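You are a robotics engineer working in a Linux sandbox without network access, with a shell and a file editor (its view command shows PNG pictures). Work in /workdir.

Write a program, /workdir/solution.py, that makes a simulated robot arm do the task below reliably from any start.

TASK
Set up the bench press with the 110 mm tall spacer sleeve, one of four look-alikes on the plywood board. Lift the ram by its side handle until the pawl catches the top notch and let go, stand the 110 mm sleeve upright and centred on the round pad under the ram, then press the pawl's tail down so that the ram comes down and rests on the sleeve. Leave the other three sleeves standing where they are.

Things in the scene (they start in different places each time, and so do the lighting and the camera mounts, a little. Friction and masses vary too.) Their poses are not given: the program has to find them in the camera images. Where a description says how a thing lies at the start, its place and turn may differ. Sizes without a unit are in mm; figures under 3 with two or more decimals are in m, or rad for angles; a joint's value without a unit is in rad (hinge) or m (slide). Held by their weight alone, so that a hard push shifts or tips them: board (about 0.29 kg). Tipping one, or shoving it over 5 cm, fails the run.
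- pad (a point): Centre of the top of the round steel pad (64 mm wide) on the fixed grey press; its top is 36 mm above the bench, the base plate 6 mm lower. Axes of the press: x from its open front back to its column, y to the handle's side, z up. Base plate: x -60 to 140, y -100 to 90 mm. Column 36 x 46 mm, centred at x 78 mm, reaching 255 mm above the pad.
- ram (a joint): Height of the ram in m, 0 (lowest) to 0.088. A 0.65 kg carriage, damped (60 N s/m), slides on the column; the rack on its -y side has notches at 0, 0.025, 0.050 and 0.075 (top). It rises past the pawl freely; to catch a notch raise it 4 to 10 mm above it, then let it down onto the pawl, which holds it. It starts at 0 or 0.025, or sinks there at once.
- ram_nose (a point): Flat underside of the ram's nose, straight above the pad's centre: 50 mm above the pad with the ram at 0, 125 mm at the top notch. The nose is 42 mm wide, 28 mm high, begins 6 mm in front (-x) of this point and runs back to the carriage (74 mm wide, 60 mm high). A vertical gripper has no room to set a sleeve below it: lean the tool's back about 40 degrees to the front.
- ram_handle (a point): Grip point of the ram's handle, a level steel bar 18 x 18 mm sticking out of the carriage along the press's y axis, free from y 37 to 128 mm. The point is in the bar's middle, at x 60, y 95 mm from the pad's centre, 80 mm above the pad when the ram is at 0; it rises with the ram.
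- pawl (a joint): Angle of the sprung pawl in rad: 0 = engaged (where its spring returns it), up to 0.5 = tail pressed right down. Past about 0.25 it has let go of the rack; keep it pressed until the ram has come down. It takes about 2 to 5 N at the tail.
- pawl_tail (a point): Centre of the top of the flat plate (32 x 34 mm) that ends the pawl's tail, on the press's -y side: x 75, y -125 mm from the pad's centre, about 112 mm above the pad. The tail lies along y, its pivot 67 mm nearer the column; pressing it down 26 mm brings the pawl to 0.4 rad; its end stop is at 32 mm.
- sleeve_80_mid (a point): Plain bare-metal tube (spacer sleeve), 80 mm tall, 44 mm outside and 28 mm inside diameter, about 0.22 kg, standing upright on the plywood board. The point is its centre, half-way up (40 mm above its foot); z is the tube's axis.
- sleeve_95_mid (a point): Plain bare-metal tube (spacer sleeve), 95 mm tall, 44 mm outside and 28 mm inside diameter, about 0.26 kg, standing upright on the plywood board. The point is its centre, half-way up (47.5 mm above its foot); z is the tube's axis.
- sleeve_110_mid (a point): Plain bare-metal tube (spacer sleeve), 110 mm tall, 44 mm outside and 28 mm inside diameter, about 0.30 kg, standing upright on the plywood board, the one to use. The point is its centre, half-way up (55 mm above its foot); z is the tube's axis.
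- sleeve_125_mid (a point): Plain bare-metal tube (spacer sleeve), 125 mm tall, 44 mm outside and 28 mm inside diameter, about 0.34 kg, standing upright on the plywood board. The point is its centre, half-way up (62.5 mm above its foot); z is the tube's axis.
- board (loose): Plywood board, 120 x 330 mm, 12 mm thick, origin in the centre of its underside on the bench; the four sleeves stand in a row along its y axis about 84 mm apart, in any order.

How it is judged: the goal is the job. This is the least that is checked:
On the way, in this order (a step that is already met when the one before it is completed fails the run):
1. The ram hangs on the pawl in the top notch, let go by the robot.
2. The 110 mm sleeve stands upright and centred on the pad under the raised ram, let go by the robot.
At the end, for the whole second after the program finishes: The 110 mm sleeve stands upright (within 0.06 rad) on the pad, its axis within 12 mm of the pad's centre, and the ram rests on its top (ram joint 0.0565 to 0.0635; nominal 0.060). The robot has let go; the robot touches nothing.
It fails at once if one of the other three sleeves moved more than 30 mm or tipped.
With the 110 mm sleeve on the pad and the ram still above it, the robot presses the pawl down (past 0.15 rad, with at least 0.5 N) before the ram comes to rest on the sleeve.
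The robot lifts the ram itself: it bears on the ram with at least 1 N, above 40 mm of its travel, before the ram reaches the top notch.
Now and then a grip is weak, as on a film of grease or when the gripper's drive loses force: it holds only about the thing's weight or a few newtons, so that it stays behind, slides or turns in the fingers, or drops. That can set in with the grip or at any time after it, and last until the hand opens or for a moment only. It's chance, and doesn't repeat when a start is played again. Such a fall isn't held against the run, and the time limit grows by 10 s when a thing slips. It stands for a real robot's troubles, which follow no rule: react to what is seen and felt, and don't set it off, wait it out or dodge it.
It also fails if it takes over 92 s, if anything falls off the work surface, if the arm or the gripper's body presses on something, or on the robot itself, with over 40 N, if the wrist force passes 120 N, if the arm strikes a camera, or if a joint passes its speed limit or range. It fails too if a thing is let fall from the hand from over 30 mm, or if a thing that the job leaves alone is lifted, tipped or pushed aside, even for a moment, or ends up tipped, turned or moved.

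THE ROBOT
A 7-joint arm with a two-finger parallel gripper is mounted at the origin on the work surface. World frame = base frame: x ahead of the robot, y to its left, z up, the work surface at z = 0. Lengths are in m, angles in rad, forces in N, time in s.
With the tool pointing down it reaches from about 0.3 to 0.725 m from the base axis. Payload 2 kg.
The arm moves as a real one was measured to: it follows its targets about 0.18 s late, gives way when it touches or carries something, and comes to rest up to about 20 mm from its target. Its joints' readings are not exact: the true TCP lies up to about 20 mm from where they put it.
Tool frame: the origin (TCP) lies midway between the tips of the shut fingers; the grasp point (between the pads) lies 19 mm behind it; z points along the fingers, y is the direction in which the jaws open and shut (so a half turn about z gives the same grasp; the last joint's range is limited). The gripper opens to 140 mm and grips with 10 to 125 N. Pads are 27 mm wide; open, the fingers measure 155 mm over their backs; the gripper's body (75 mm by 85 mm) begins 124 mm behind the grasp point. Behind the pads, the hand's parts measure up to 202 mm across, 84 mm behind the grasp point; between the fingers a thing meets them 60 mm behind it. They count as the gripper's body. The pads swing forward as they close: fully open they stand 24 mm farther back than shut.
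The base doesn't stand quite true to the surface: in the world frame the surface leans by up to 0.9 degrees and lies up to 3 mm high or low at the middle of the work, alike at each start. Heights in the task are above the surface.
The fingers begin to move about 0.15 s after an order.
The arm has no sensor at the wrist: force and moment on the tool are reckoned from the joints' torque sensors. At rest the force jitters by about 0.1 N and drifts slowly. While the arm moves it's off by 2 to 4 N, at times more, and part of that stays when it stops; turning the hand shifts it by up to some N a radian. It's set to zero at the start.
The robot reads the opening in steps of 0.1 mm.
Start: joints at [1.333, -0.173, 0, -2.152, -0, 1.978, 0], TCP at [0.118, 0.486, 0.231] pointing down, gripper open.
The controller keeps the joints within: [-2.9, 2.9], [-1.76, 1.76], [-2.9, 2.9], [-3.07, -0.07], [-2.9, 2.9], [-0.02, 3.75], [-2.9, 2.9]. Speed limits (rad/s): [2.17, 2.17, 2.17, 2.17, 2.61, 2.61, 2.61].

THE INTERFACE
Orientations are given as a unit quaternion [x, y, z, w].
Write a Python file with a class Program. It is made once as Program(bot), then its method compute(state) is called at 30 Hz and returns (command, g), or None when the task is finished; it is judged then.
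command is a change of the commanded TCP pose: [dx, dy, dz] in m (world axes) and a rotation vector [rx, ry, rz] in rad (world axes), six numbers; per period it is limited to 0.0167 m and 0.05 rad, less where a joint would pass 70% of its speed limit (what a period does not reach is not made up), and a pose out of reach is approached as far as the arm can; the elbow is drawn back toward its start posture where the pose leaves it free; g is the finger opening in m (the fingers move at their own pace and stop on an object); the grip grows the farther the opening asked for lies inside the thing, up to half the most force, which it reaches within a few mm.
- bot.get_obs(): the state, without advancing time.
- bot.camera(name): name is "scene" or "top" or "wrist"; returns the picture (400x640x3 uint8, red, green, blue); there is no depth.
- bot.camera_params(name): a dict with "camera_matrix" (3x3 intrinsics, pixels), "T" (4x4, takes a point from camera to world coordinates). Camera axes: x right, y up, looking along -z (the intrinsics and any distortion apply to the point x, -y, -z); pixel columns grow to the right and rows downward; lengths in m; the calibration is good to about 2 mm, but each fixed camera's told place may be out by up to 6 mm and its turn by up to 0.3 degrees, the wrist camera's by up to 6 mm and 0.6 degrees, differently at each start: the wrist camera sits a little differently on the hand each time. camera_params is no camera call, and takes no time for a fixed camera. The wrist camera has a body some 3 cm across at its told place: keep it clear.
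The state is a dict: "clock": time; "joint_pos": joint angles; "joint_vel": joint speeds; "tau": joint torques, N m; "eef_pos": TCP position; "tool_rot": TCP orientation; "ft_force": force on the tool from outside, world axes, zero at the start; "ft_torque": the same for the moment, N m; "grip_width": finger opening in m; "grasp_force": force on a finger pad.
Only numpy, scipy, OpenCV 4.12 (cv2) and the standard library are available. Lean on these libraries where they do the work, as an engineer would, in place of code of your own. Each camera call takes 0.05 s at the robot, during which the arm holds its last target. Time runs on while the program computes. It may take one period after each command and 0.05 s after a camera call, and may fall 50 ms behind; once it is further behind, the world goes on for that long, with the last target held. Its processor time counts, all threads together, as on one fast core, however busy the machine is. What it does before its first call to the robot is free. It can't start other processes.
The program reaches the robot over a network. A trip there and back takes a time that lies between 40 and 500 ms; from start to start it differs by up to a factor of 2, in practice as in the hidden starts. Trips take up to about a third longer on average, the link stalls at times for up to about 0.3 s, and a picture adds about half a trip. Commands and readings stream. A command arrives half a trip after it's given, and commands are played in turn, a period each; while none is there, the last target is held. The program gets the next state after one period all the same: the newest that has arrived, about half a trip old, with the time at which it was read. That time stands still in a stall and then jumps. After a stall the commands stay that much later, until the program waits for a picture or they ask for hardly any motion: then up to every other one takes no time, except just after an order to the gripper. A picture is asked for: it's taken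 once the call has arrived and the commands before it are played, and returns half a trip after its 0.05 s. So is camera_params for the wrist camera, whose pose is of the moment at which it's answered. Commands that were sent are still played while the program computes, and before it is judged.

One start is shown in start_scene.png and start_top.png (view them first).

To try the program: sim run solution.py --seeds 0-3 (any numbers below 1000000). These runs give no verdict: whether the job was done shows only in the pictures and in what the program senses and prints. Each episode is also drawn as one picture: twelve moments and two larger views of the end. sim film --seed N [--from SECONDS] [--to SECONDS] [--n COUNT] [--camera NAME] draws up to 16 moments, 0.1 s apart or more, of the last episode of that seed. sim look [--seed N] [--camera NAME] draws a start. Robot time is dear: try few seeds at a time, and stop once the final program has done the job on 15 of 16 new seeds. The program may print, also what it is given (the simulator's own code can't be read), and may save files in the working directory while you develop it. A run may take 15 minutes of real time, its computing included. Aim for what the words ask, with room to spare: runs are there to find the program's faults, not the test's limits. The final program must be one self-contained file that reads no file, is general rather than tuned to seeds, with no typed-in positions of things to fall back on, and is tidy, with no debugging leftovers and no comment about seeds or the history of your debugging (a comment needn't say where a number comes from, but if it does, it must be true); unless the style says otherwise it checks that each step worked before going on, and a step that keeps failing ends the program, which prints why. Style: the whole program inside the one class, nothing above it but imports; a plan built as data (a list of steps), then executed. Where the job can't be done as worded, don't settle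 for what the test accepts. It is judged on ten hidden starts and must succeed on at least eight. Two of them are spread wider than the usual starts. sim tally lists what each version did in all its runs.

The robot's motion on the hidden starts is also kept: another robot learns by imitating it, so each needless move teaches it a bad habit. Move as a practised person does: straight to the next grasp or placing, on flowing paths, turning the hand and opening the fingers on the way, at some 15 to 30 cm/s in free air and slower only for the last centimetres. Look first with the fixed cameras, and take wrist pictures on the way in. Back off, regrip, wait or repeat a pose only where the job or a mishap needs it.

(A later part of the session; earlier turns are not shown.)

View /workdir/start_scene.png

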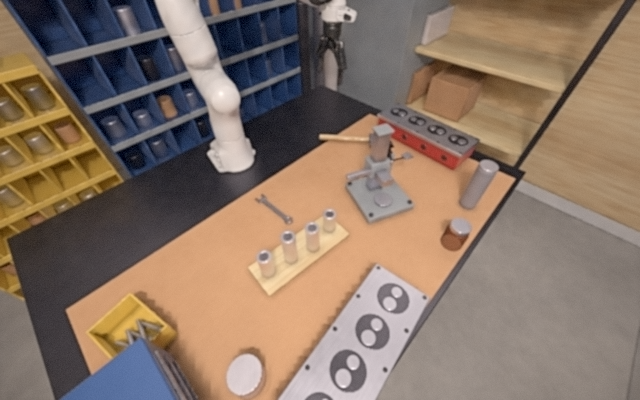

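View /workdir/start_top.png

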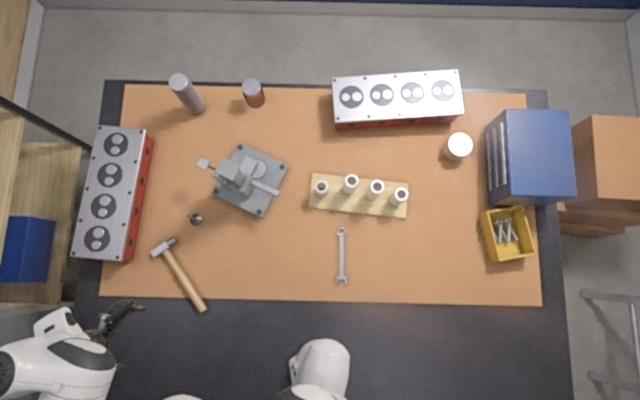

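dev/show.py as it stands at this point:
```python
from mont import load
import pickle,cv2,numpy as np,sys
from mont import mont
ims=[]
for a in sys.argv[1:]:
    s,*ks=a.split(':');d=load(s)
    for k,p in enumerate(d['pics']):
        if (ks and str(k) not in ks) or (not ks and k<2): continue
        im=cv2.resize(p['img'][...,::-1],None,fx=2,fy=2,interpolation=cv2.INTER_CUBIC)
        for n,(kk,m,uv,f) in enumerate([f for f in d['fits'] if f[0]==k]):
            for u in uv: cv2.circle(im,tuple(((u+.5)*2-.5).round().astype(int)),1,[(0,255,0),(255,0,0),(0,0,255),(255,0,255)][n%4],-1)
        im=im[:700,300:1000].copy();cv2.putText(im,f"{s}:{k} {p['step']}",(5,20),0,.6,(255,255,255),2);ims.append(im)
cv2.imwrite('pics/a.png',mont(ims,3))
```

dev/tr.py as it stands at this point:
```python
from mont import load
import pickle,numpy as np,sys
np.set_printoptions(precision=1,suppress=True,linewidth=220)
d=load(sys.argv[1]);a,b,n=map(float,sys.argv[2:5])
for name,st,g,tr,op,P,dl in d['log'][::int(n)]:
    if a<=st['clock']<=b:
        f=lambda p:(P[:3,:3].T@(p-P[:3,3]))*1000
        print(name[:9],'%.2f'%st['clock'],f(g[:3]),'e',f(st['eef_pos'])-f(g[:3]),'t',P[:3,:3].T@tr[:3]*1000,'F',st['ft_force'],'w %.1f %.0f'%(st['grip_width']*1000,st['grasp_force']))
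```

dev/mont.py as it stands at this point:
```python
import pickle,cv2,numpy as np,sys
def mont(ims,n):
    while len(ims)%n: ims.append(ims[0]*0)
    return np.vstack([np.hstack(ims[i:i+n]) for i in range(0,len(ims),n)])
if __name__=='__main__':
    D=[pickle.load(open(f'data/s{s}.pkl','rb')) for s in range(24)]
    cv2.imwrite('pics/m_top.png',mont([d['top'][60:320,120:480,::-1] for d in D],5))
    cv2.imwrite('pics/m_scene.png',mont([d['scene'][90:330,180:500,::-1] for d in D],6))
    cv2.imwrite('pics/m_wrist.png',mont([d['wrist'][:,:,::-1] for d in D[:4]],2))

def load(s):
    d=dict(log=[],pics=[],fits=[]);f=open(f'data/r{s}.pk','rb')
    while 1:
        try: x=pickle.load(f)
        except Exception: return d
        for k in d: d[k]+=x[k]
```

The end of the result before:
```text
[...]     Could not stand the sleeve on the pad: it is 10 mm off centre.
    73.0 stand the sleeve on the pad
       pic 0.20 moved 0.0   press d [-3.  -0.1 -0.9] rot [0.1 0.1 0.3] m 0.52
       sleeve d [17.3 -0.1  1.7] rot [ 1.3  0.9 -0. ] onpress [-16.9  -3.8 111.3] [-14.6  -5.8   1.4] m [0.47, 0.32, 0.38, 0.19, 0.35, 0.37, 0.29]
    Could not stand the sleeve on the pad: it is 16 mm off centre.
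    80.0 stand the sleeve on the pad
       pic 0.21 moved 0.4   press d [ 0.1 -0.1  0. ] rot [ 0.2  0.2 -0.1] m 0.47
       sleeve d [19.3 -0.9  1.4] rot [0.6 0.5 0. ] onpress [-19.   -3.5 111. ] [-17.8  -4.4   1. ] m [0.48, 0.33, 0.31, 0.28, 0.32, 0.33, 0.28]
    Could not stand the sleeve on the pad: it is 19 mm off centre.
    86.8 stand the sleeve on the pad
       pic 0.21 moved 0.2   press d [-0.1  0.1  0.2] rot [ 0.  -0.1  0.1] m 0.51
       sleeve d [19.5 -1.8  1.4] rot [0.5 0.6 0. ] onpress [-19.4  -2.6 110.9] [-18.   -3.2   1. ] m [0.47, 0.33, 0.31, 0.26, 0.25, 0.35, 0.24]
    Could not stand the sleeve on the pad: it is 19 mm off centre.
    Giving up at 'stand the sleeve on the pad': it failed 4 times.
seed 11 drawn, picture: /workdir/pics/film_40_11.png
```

```bash
cd /workdir; python3 dev/show.py 11:5:6:7:8:9:10:11:12:13;  python3 dev/tr.py 11 19.5 23 5;python3 dev/tr.py 10 21.3 24 4
```

View /workdir/pics/a.png

View /workdir/pics/film_40_11.png

```text
carry the 19.58 [-161.8  240.1   79.3] e [ 17.7 108.5   3.1] t [ 0.3  2.1 -0.9] F [ 0.1 -3.5 -1.2] w 41.3 63
carry the 19.74 [-161.1  207.4   78.7] e [  9.4 116.3   5.4] t [ 0.3  2.1 -0.9] F [-0.7 -5.  -3. ] w 41.3 63
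carry the 19.93 [-148.8  178.3   78.4] e [ -5.2 106.2   1.9] t [ 0.3  2.1 -0.9] F [ 1.1 -3.3 -2.8] w 41.3 63
carry the 20.08 [-129.3  151.4   78.2] e [-25.7  99.3   0.8] t [ 0.3  2.1 -0.9] F [ 0.2 -2.  -4.8] w 41.3 63
carry the 20.26 [-109.6  124.5   78. ] e [-45.6  91.5   1.1] t [ 0.3  2.1 -0.9] F [ 1.5 -0.7 -3. ] w 41.3 63
carry the 20.43 [-90.   98.   77.9] e [-58.9  84.7   1.5] t [ 0.3  2.1 -0.9] F [ 1.8 -3.4 -1.3] w 47.1 0
carry the 20.59 [-72.7  74.4  77.7] e [-63.7  81.2   3.2] t [ 0.3  2.1 -1. ] F [ 1.5 -1.7 -0.9] w 47.1 0
carry the 20.75 [-60.3  57.4  77.6] e [-61.4  73.1   3.9] t [ 0.3  2.1 -1. ] F [ 1.3 -2.   0.1] w 39.1 0
carry the 20.93 [-60.3  57.4  77.6] e [-43.8  44.1   3.1] t [ 0.3  2.2 -1. ] F [ 0.5 -1.  -1. ] w 29.0 0
carry the 21.07 [-60.3  57.4  77.6] e [-28.6  21.2   1.4] t [ 0.4  2.2 -1. ] F [ 0.8 -0.5  0.9] w 29.0 0
carry the 21.26 [-60.3  57.4  77.6] e [-11.8  -2.9  -0.6] t [ 0.4  2.2 -1. ] F [ 4.4 -0.4  0.8] w 29.0 0
carry the 21.43 [-60.3  57.4  77.6] e [-4.5 -9.3 -3.5] t [ 1.4  3.2 -0.7] F [ 2.5 -1.2  0.2] w 63.9 0
carry the 21.60 [-61.4  58.1  79.6] e [-3.6 -5.8 -7.7] t [2.9 5.7 1.4] F [ 0.5 -1.5 -0.8] w 68.0 0
carry the 21.76 [-67.8  61.8  91.2] e [  1.9  -6.6 -20.2] t [4.1 6.1 3.1] F [ 0.8 -0.1 -0.7] w 68.0 0
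carry the 21.92 [-77.1  67.2 107.9] e [ 10.9 -10.7 -37.5] t [5.4 5.2 4.4] F [ 0.8  0.1 -0.6] w 68.0 0
carry the 22.09 [-86.4  72.6 124.8] e [ 20.  -13.3 -53.9] t [6.6 4.6 5.4] F [ 2.  -0.2 -1.2] w 68.0 0
carry the 22.26 [-95.7  78.  141.6] e [ 29.8 -13.7 -63.6] t [6.9 4.1 5.9] F [ 2.1  0.1 -2.7] w 68.0 0
carry the 22.43 [-106.6   85.4  155.2] e [ 37.4 -15.2 -59.3] t [6.4 3.5 6. ] F [ 3.2 -0.9 -0.6] w 68.0 0
carry the 22.59 [-121.9   98.8  159.2] e [ 46.  -21.9 -42. ] t [5.6 3.  5.9] F [ 1.5 -0.7 -1.3] w 68.0 0
carry the 22.76 [-139.4  114.9  159.9] e [ 57.1 -31.  -20.6] t [4.9 2.6 5.9] F [ 2.3 -0.1 -0.1] w 68.0 0
carry the 22.93 [-161.   134.8  160.6] e [ 70.3 -44.3  -2.8] t [3.7 2.2 5.6] F [ 2.1 -2.8  0.1] w 68.0 0
carry the 21.43 [143.7 422.8  23.7] e [-1.2  2.   1.4] t [1.5 2.1 4.4] F [-1.  -0.4 -1.8] w 41.4 63
carry the 21.56 [143.6 422.8  27.7] e [-1.1  2.3 -2.6] t [1.8 1.5 4. ] F [-0.7 -1.5 -0.6] w 41.4 63
carry the 21.67 [142.7 422.6  39.6] e [ -0.1   2.4 -14.7] t [2.  1.  3.7] F [-0.8 -1.4 -1.8] w 42.1 26
carry the 21.83 [134.8 420.7  52.9] e [  7.8   4.5 -26.8] t [2.1 0.6 3.3] F [-1.3 -1.4 -1.6] w 42.6 5
carry the 21.96 [115.  415.5  62.6] e [ 26.9  10.5 -32.8] t [2.4 0.  3. ] F [-1.6 -1.3 -1.8] w 42.6 5
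carry the 22.07 [ 90.7 408.9  70.6] e [ 48.2  18.1 -34. ] t [ 3.2 -0.8  3.5] F [-2.2 -1.5 -1. ] w 42.6 5
carry the 22.23 [ 70.  398.1  76.9] e [ 60.7  25.6 -28. ] t [ 4.  -1.2  3.9] F [-1.8 -0.9 -2.7] w 40.8 67
carry the 22.37 [ 57.9 377.7  78.9] e [ 58.   38.5 -17.9] t [ 4.1 -1.2  4. ] F [-1.5 -0.1 -2.3] w 40.8 67
carry the 22.50 [ 50.3 352.4  78.9] e [45.8 54.5 -4.6] t [ 4.  -1.1  3.9] F [-1.1 -1.2 -1.5] w 40.8 67
carry the 22.63 [ 43.  326.8  78.7] e [33.7 66.8  4.3] t [ 3.8 -1.   3.7] F [-0.4 -1.2 -1.2] w 40.8 67
carry the 22.77 [ 35.7 301.1  78.5] e [26.9 71.7  6. ] t [ 3.7 -1.   3.7] F [-1.4 -2.2 -1.3] w 40.8 67
carry the 22.87 [ 28.4 275.5  78.3] e [27.4 78.1  4.6] t [ 3.7 -1.   3.6] F [-2.7 -0.8 -1.3] w 40.8 67
carry the 23.03 [ 21.  249.8  78.1] e [26.  69.9  3. ] t [ 3.7 -0.9  3.6] F [-1.6 -0.9 -2.8] w 40.8 67
carry the 23.17 [ 13.7 224.2  77.9] e [26.4 69.3  3.2] t [ 3.6 -0.9  3.6] F [-0.3 -0.9 -2. ] w 40.8 67
carry the 23.30 [  6.4 198.6  77.7] e [26.6 69.6  3.9] t [ 3.6 -0.9  3.6] F [-1.7 -0.9 -3.3] w 40.8 67
carry the 23.42 [ -0.9 172.9  77.5] e [27.6 73.2  4.2] t [ 3.5 -0.9  3.5] F [-1.1 -0.9 -0.8] w 40.8 67
carry the 23.57 [ -8.3 147.3  77.3] e [27.3 70.1  4.5] t [ 3.5 -0.9  3.5] F [-0.3  0.3 -1.6] w 40.8 67
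carry the 23.68 [-15.5 122.   77.1] e [28.8 73.1  4.8] t [ 3.4 -0.9  3.5] F [-0.1  0.4 -3.1] w 40.8 67
carry the 23.83 [-22.   99.1  76.9] e [28.  67.3  5.2] t [ 3.4 -0.9  3.5] F [-1.6 -1.3 -2.7] w 40.8 67
carry the 23.95 [-27.1  81.2  76.8] e [27.4 63.   5.6] t [ 3.3 -0.9  3.4] F [-1.9 -0.1 -1.6] w 40.8 67
```

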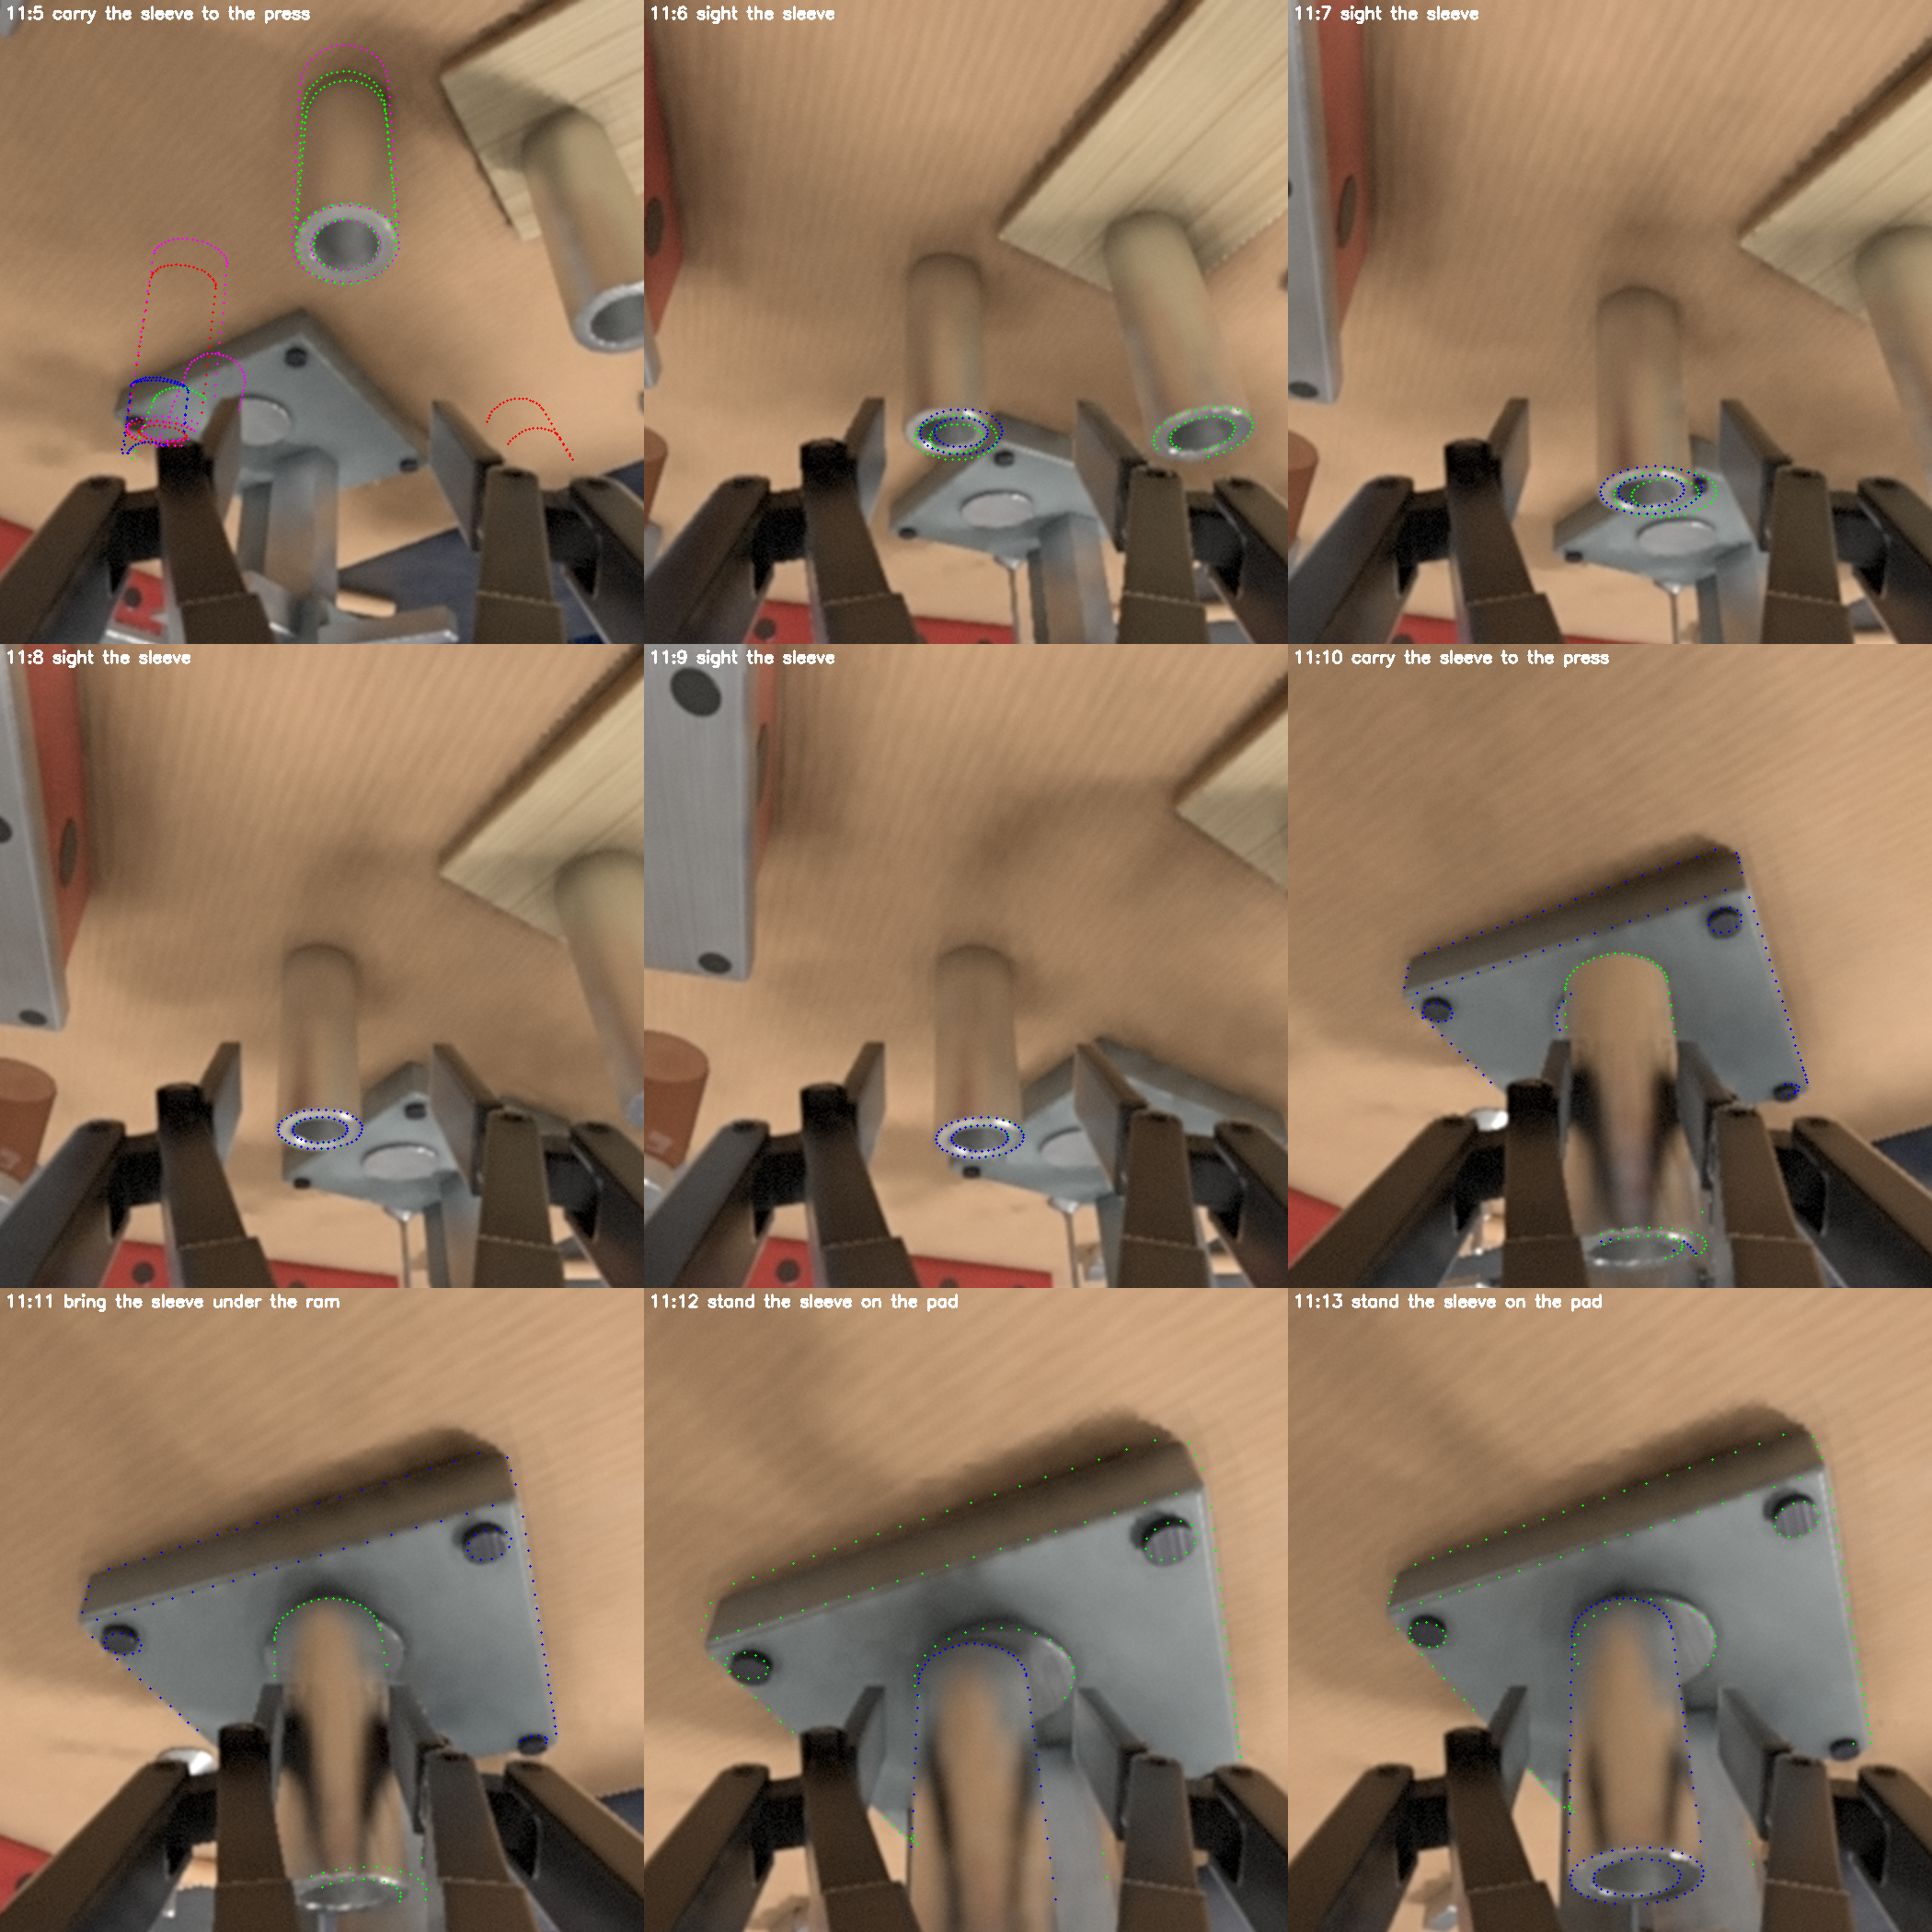

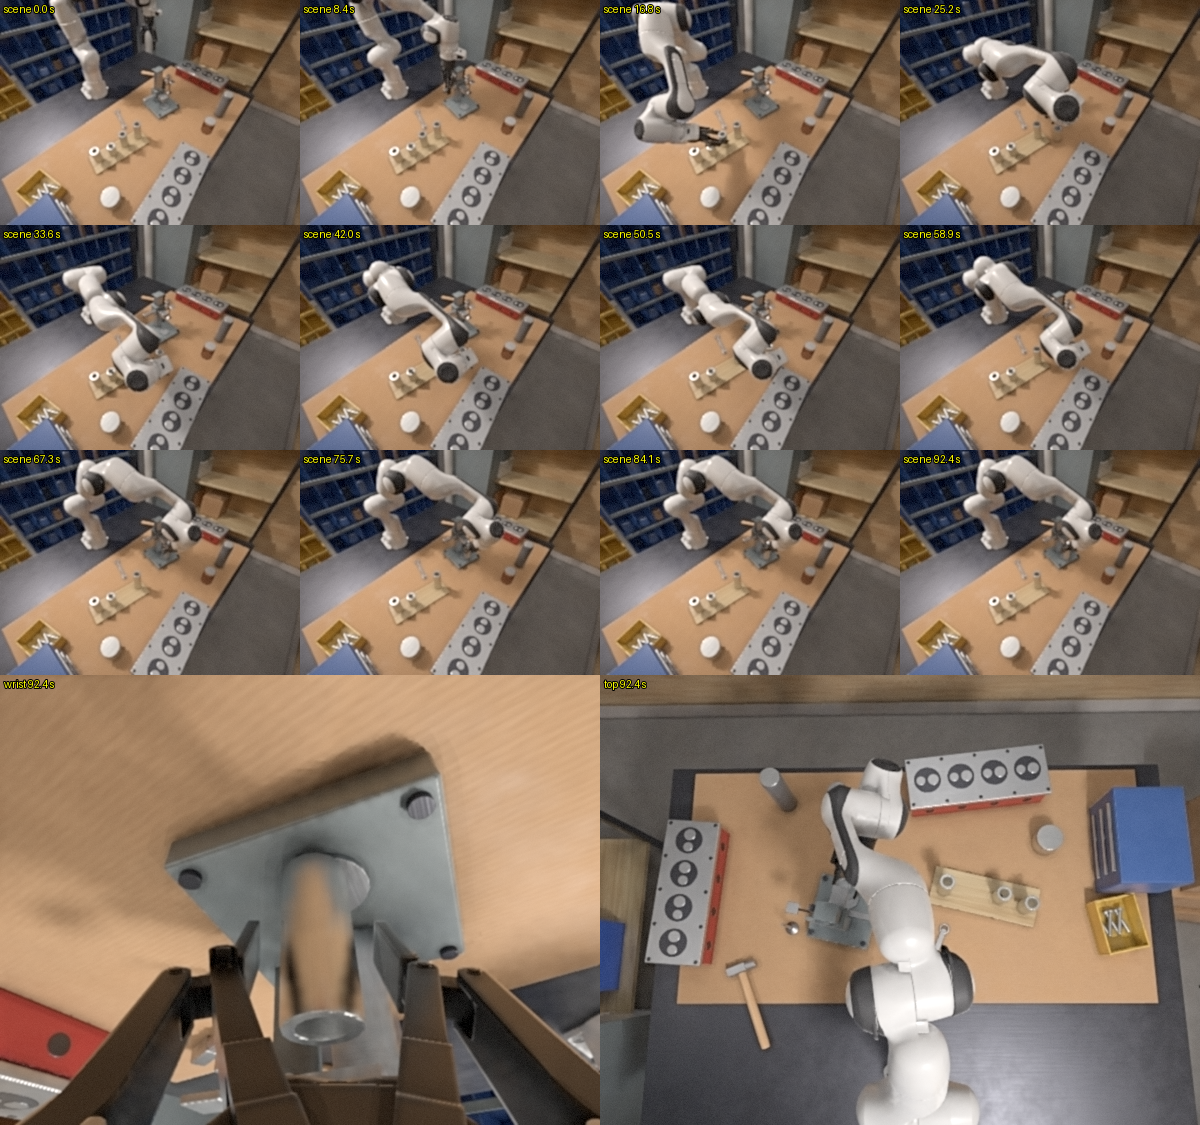

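```bash
cd /workdir; cat > dev/tr2.py <<'E'
from mont import load
import numpy as np,sys
np.set_printoptions(precision=2,suppress=True,linewidth=220)
d=load(sys.argv[1]);a,b,n=map(float,sys.argv[2:5])
for name,st,g,tr,op,P,dl in d['log'][::int(n)]:
    if a<=st['clock']<=b: print(name[:6],'%.1f'%st['clock'],(g[:3]*1e3).round(),np.degrees(g[3:]).round(),'e',((st['eef_pos']-g[:3])*1e3).round(),'t',(tr*1e3).round(),'F',st['ft_force'].round(),st['joint_pos'],'w %.0f'%(st['grip_width']*1000))
E
python3 dev/tr2.py 11 22 52 22;  python3 dev/tr2.py 11 59 80 25
```

```text
carry  22.7 [620.  54. 198.] [134. -40.] e [-46.  41. -25.] t [-6. -1.  6. -3. -9. 15.] F [ 2. -0.  1.] [-0.28  0.71  0.28 -1.19  0.28  1.37 -2.38] w 68
carry  23.5 [681. -38. 201.] [134. -40.] e [-75.  83. -10.] t [ 1. -1.  4. -3. -6.  9.] F [ 3.  2. -0.] [-0.3   1.04  0.39 -0.58  0.13  1.07 -2.34] w 68
carry  24.2 [685. -43. 201.] [134. -40.] e [-69.  26. -16.] t [ 2. -1.  6. -2. -5.  8.] F [ 1. -1. -1.] [-0.41  1.09  0.5  -0.5   0.03  1.06 -2.35] w 68
carry  24.9 [685. -43. 201.] [134. -40.] e [-68.  26. -15.] t [ 2. -1.  6. -2. -5.  8.] F [ 1. -1. -1.] [-0.41  1.09  0.51 -0.5   0.02  1.06 -2.35] w 68
sight  28.4 [694. -53. 217.] [134. -40.] e [-78.  36. -31.] t [ 18. -17.  16.   6.  11.  24.] F [ 1. -1. -1.] [-0.41  1.09  0.51 -0.5   0.02  1.06 -2.35] w 68
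sight  29.2 [688. -92. 217.] [118. -40.] e [-77.  48.   4.] t [ 32. -14.  10.   7.  25.  33.] F [-0. -1. -1.] [-0.45  1.06  0.53 -0.46  0.02  1.01 -2.37] w 68
sight  29.9 [646. -95. 157.] [102. -40.] e [-33.  15.  29.] t [ 33. -14.   9.   7.  26.  33.] F [ 1. -1. -1.] [-0.43  1.29  0.53 -0.11  0.01  0.92 -2.21] w 68
sight  30.6 [634. -96. 138.] [ 97. -40.] e [ -2. -10.  16.] t [ 38. -12.   5.  14.  21.  30.] F [ 2. -1.  1.] [-0.47  1.35  0.53 -0.1   0.03  0.99 -2.1 ] w 68
grip t 31.9 [624. -64. 103.] [ 97. -40.] e [ 16. -39.  45.] t [34. -7. -4. 24. 11.  3.] F [ 1. -2.  1.] [-0.48  1.36  0.53 -0.09  0.06  1.02 -2.08] w 68
grip t 32.6 [615. -16.  49.] [ 97. -40.] e [ 44. -41.  32.] t [29. -4. -3. 20. 16. -6.] F [-0. -2.  0.] [-0.42  1.47  0.53 -0.09  0.07  1.11 -2.05] w 68
grip t 33.3 [614.  -9.  41.] [ 97. -40.] e [ 51. -28.  17.] t [  6.   1.  -3.  21.  -4. -35.] F [-0. -2. -1.] [-0.39  1.5   0.53 -0.09  0.07  1.15 -2.04] w 68
grip t 34.0 [614.  -9.  41.] [ 97. -40.] e [ 55. -23.   7.] t [-20.  12.  -7.  12. -27. -60.] F [ 1. -3.  1.] [-0.38  1.52  0.53 -0.09  0.08  1.17 -2.03] w 68
grip t 34.8 [614.  -9.  41.] [ 97. -40.] e [ 55. -21.   3.] t [-50.  23.  -8.  -4. -49. -60.] F [ 1. -2. -1.] [-0.38  1.53  0.53 -0.08  0.08  1.17 -2.02] w 68
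grip t 35.5 [614.  -9.  41.] [ 97. -40.] e [ 56. -24.   5.] t [-50.  23.  -8.  -4. -49. -60.] F [1. 0. 0.] [-0.37  1.53  0.5  -0.07  0.1   1.17 -2.02] w 29
grip t 36.3 [614.  -9.  41.] [ 97. -40.] e [ 56. -24.   4.] t [-50.  23.  -8.  -4. -49. -60.] F [ 1. -0. -0.] [-0.37  1.53  0.46 -0.07  0.15  1.17 -2.02] w 29
sight  37.0 [618. -47.  87.] [ 97. -40.] e [ 52.  14. -42.] t [-60.  38. -12. -16. -60. -60.] F [ 1. -1. -1.] [-0.37  1.53  0.42 -0.07  0.19  1.17 -2.02] w 68
sight  37.7 [632. -80. 129.] [106. -40.] e [ 46.   7. -23.] t [-60.  44. -19. -12. -60. -60.] F [ 1. -2. -2.] [-0.49  1.3   0.49 -0.35  0.12  1.23 -2.06] w 68
sight  38.4 [632. -80. 129.] [106. -40.] e [ 34.  17. -19.] t [-60.  44. -19. -12. -60. -60.] F [ 0. -1. -0.] [-0.5   1.27  0.56 -0.42  0.04  1.22 -2.12] w 68
grip t 39.6 [632. -79. 128.] [106. -40.] e [ 34.  16. -18.] t [-60.  39. -13.  -7. -60. -60.] F [ 0. -1. -0.] [-0.5   1.27  0.56 -0.42  0.04  1.22 -2.12] w 68
grip t 40.4 [636. -23.  71.] [106. -40.] e [ 32. -24.  27.] t [-60.  29.  -1.   8. -60. -60.] F [ 1. -2. -0.] [-0.52  1.22  0.56 -0.55  0.05  1.3  -2.12] w 68
grip t 41.1 [633. -10.  55.] [106. -40.] e [26.  0.  2.] t [-60.  24.   3.  10. -60. -60.] F [ 3. -2.  1.] [-0.53  1.1   0.48 -0.89  0.14  1.49 -2.16] w 68
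grip t 41.8 [633. -10.  55.] [106. -40.] e [23. -3.  5.] t [-60.  26.   0.  -1. -60. -60.] F [ 2. -2. -0.] [-0.51  1.07  0.42 -0.92  0.2   1.5  -2.18] w 68
grip t 42.5 [633. -10.  55.] [106. -40.] e [21. -2.  2.] t [-60.  28.  -2.  -4. -60. -60.] F [ 3. -2.  1.] [-0.48  1.05  0.36 -0.93  0.24  1.5  -2.2 ] w 68
grip t 43.3 [633. -10.  55.] [106. -40.] e [22. -1.  1.] t [-60.  28.  -2.  -4. -60. -60.] F [ 2. -3.  0.] [-0.46  1.05  0.33 -0.93  0.26  1.5  -2.21] w 29
grip t 44.0 [633. -10.  55.] [106. -40.] e [22. -1.  1.] t [-60.  28.  -2.  -4. -60. -60.] F [ 2. -3.  0.] [-0.45  1.04  0.31 -0.93  0.28  1.5  -2.21] w 49
sight  44.7 [648. -76. 135.] [103. -40.] e [  9.  58. -74.] t [-60.  28.  -0.   4. -60. -60.] F [ 2. -1. -4.] [-0.45  1.04  0.29 -0.92  0.29  1.49 -2.22] w 68
sight  45.5 [645. -83. 143.] [ 98. -40.] e [ 14.  10. -11.] t [-60.  28.  -0.   4. -60. -60.] F [ 1. -3. -1.] [-0.45  1.27  0.32 -0.31  0.26  1.14 -2.12] w 68
sight  46.2 [645. -83. 143.] [ 98. -40.] e [ 19.  10. -16.] t [-60.  28.  -0.   4. -60. -60.] F [ 1. -3. -2.] [-0.43  1.34  0.32 -0.19  0.27  1.11 -2.1 ] w 68
grip t 47.5 [643. -48. 119.] [ 98. -40.] e [ 21. -23.   9.] t [-60.  19.  11.   9. -60. -60.] F [ 1. -3. -1.] [-0.44  1.35  0.32 -0.18  0.27  1.11 -2.1 ] w 68
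grip t 48.2 [639.  20.  62.] [ 98. -40.] e [ 26. -39.  39.] t [-60.  16.  15.   9. -59. -60.] F [ 1. -2. -0.] [-0.36  1.42  0.32 -0.12  0.29  1.11 -2.05] w 68
grip t 48.9 [637.  34.  45.] [ 98. -40.] e [ 37. -17.  13.] t [-60.  20.  15.  -5. -60. -60.] F [ 1. -2.  1.] [-0.3   1.49  0.32 -0.11  0.3   1.17 -2.04] w 68
grip t 49.7 [637.  34.  45.] [ 98. -40.] e [41. -4.  5.] t [-60.  28.   7. -16. -60. -60.] F [ 0. -1.  1.] [-0.28  1.5   0.31 -0.1   0.3   1.19 -2.03] w 68
grip t 50.4 [637.  34.  45.] [ 98. -40.] e [42.  1. -1.] t [-60.  30.   6. -14. -60. -60.] F [ 0. -3.  0.] [-0.27  1.51  0.3  -0.1   0.3   1.2  -2.03] w 68
grip t 51.1 [637.  34.  45.] [ 98. -40.] e [43.  1. -1.] t [-60.  29.   7. -11. -60. -60.] F [ 0. -2. -1.] [-0.27  1.51  0.3  -0.1   0.3   1.2  -2.03] w 30
grip t 51.9 [637.  34.  45.] [ 98. -40.] e [43.  2. -1.] t [-60.  29.   7. -11. -60. -60.] F [ 0. -3. -1.] [-0.27  1.51  0.3  -0.1   0.3   1.2  -2.03] w 29
carry  59.2 [646.  75.  46.] [102. -40.] e [22. -0.  0.] t [-60.   9.  22.  -1. -60. -60.] F [ 1. -2. -2.] [-0.37  1.    0.34 -1.07  0.32  1.65 -2.14] w 38
carry  60.1 [640.  54. 115.] [102. -40.] e [ 35.  19. -43.] t [-60.  10.  27.   7. -60. -60.] F [ 2. -1. -4.] [-0.36  0.95  0.32 -1.07  0.34  1.63 -2.14] w 38
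carry  60.9 [562. 132. 116.] [134. -40.] e [ 62. -57.   8.] t [-60.  10.  26.   9. -60. -60.] F [ 3. -3. -5.] [-0.33  0.88  0.31 -1.04  0.29  1.43 -2.25] w 38
bring  62.2 [555. 140. 115.] [136. -40.] e [23.  1.  6.] t [-60.  10.  24.  14. -60. -60.] F [ 1. -0. -2.] [-0.15  0.88  0.29 -1.01  0.18  1.34 -2.4 ] w 38
bring  63.0 [535. 159.  84.] [136. -40.] e [ 36. -21.  19.] t [-60.  12.  25.  53. -53. -60.] F [ 3. -2. -3.] [-0.15  0.89  0.27 -1.04  0.2   1.36 -2.44] w 38
bring  63.9 [517. 183.  84.] [136. -40.] e [32. -7.  7.] t [-60.   2.  22.  59. -60. -60.] F [ 2. -2. -3.] [-0.12  0.81  0.27 -1.23  0.25  1.47 -2.46] w 38
stand  65.6 [516. 184.  84.] [136. -40.] e [ 23. -10.  -0.] t [-60.   4.  20.  60. -60. -60.] F [ 1. -1. -4.] [-0.11  0.78  0.24 -1.29  0.27  1.49 -2.48] w 38
stand  66.4 [507. 190.  78.] [136. -34.] e [27.  4.  8.] t [-60.   5.  20.  58. -60. -60.] F [ 2.  0. -1.] [-0.06  0.67  0.23 -1.44  0.27  1.61 -2.47] w 38
stand  67.2 [507. 190.  78.] [136. -34.] e [22. -3.  7.] t [-60.   8.  11.  55. -60. -60.] F [ 3. -1.  4.] [-0.05  0.65  0.21 -1.47  0.27  1.62 -2.47] w 38
stand  68.1 [507. 190.  68.] [136. -34.] e [22. -2. 17.] t [-60.   9.   8.  53. -60. -60.] F [ 4. -2. 11.] [-0.04  0.65  0.2  -1.47  0.28  1.62 -2.47] w 38
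stand  68.9 [507. 190.  67.] [136. -34.] e [21. -1. 17.] t [-60.   9.   8.  53. -60. -60.] F [ 5. -3. 16.] [-0.04  0.65  0.19 -1.47  0.29  1.62 -2.47] w 38
stand  70.4 [510. 194.  72.] [136. -34.] e [ 15.  -2. -15.] t [-60.   8.  14.  56. -60. -60.] F [ 3. -2.  0.] [-0.02  0.67  0.18 -1.51  0.29  1.68 -2.47] w 68
stand  71.2 [516. 203.  85.] [136. -34.] e [ 23.  -3. -10.] t [-60.  12.  30.  60. -60. -60.] F [ 2. -2.  0.] [-0.01  0.66  0.18 -1.47  0.29  1.66 -2.47] w 68
stand  72.0 [516. 203.  85.] [136. -34.] e [24. -1.  2.] t [-60.  13.  30.  60. -55. -60.] F [ 2. -2. -0.] [-0.    0.65  0.18 -1.45  0.29  1.64 -2.47] w 68
stand  72.9 [516. 203.  85.] [136. -34.] e [23. -0.  2.] t [-60.  13.  29.  60. -53. -60.] F [ 2. -2.  1.] [-0.    0.65  0.18 -1.45  0.29  1.64 -2.46] w 60
stand  73.7 [516. 189.  96.] [136. -34.] e [25. 10. -5.] t [-60.  12.  25.  60. -54. -60.] F [ 2. -1. -1.] [-0.    0.65  0.17 -1.44  0.29  1.63 -2.46] w 38
stand  74.5 [516. 189.  96.] [136. -34.] e [27.  2.  0.] t [-60.   7.  27.  60. -58. -60.] F [ 1. -1. -3.] [-0.01  0.64  0.17 -1.44  0.29  1.62 -2.46] w 38
stand  75.4 [516. 189.  93.] [136. -34.] e [27.  0.  3.] t [-60.   7.  27.  60. -59. -60.] F [ 1. -1. -4.] [-0.01  0.64  0.16 -1.44  0.29  1.62 -2.46] w 38
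stand  76.2 [516. 189.  85.] [136. -34.] e [22. -1.  4.] t [-60.   7.  27.  60. -59. -60.] F [ 1. -1. -2.] [-0.01  0.65  0.16 -1.45  0.29  1.62 -2.46] w 38
stand  77.8 [517. 201.  88.] [136. -34.] e [ 20. -13.   1.] t [-60.   8.  23.  60. -60. -60.] F [ 2. -1.  1.] [-0.01  0.65  0.16 -1.45  0.29  1.62 -2.46] w 68
stand  78.7 [517. 201.  88.] [136. -34.] e [17. -5.  1.] t [-60.  12.  21.  60. -60. -60.] F [ 1. -1. -0.] [ 0.    0.65  0.16 -1.45  0.29  1.62 -2.46] w 68
stand  79.5 [517. 201.  88.] [136. -34.] e [16. -2.  1.] t [-60.  15.  19.  60. -60. -60.] F [ 2. -1.  0.] [ 0.01  0.65  0.16 -1.45  0.29  1.62 -2.46] w 68
```

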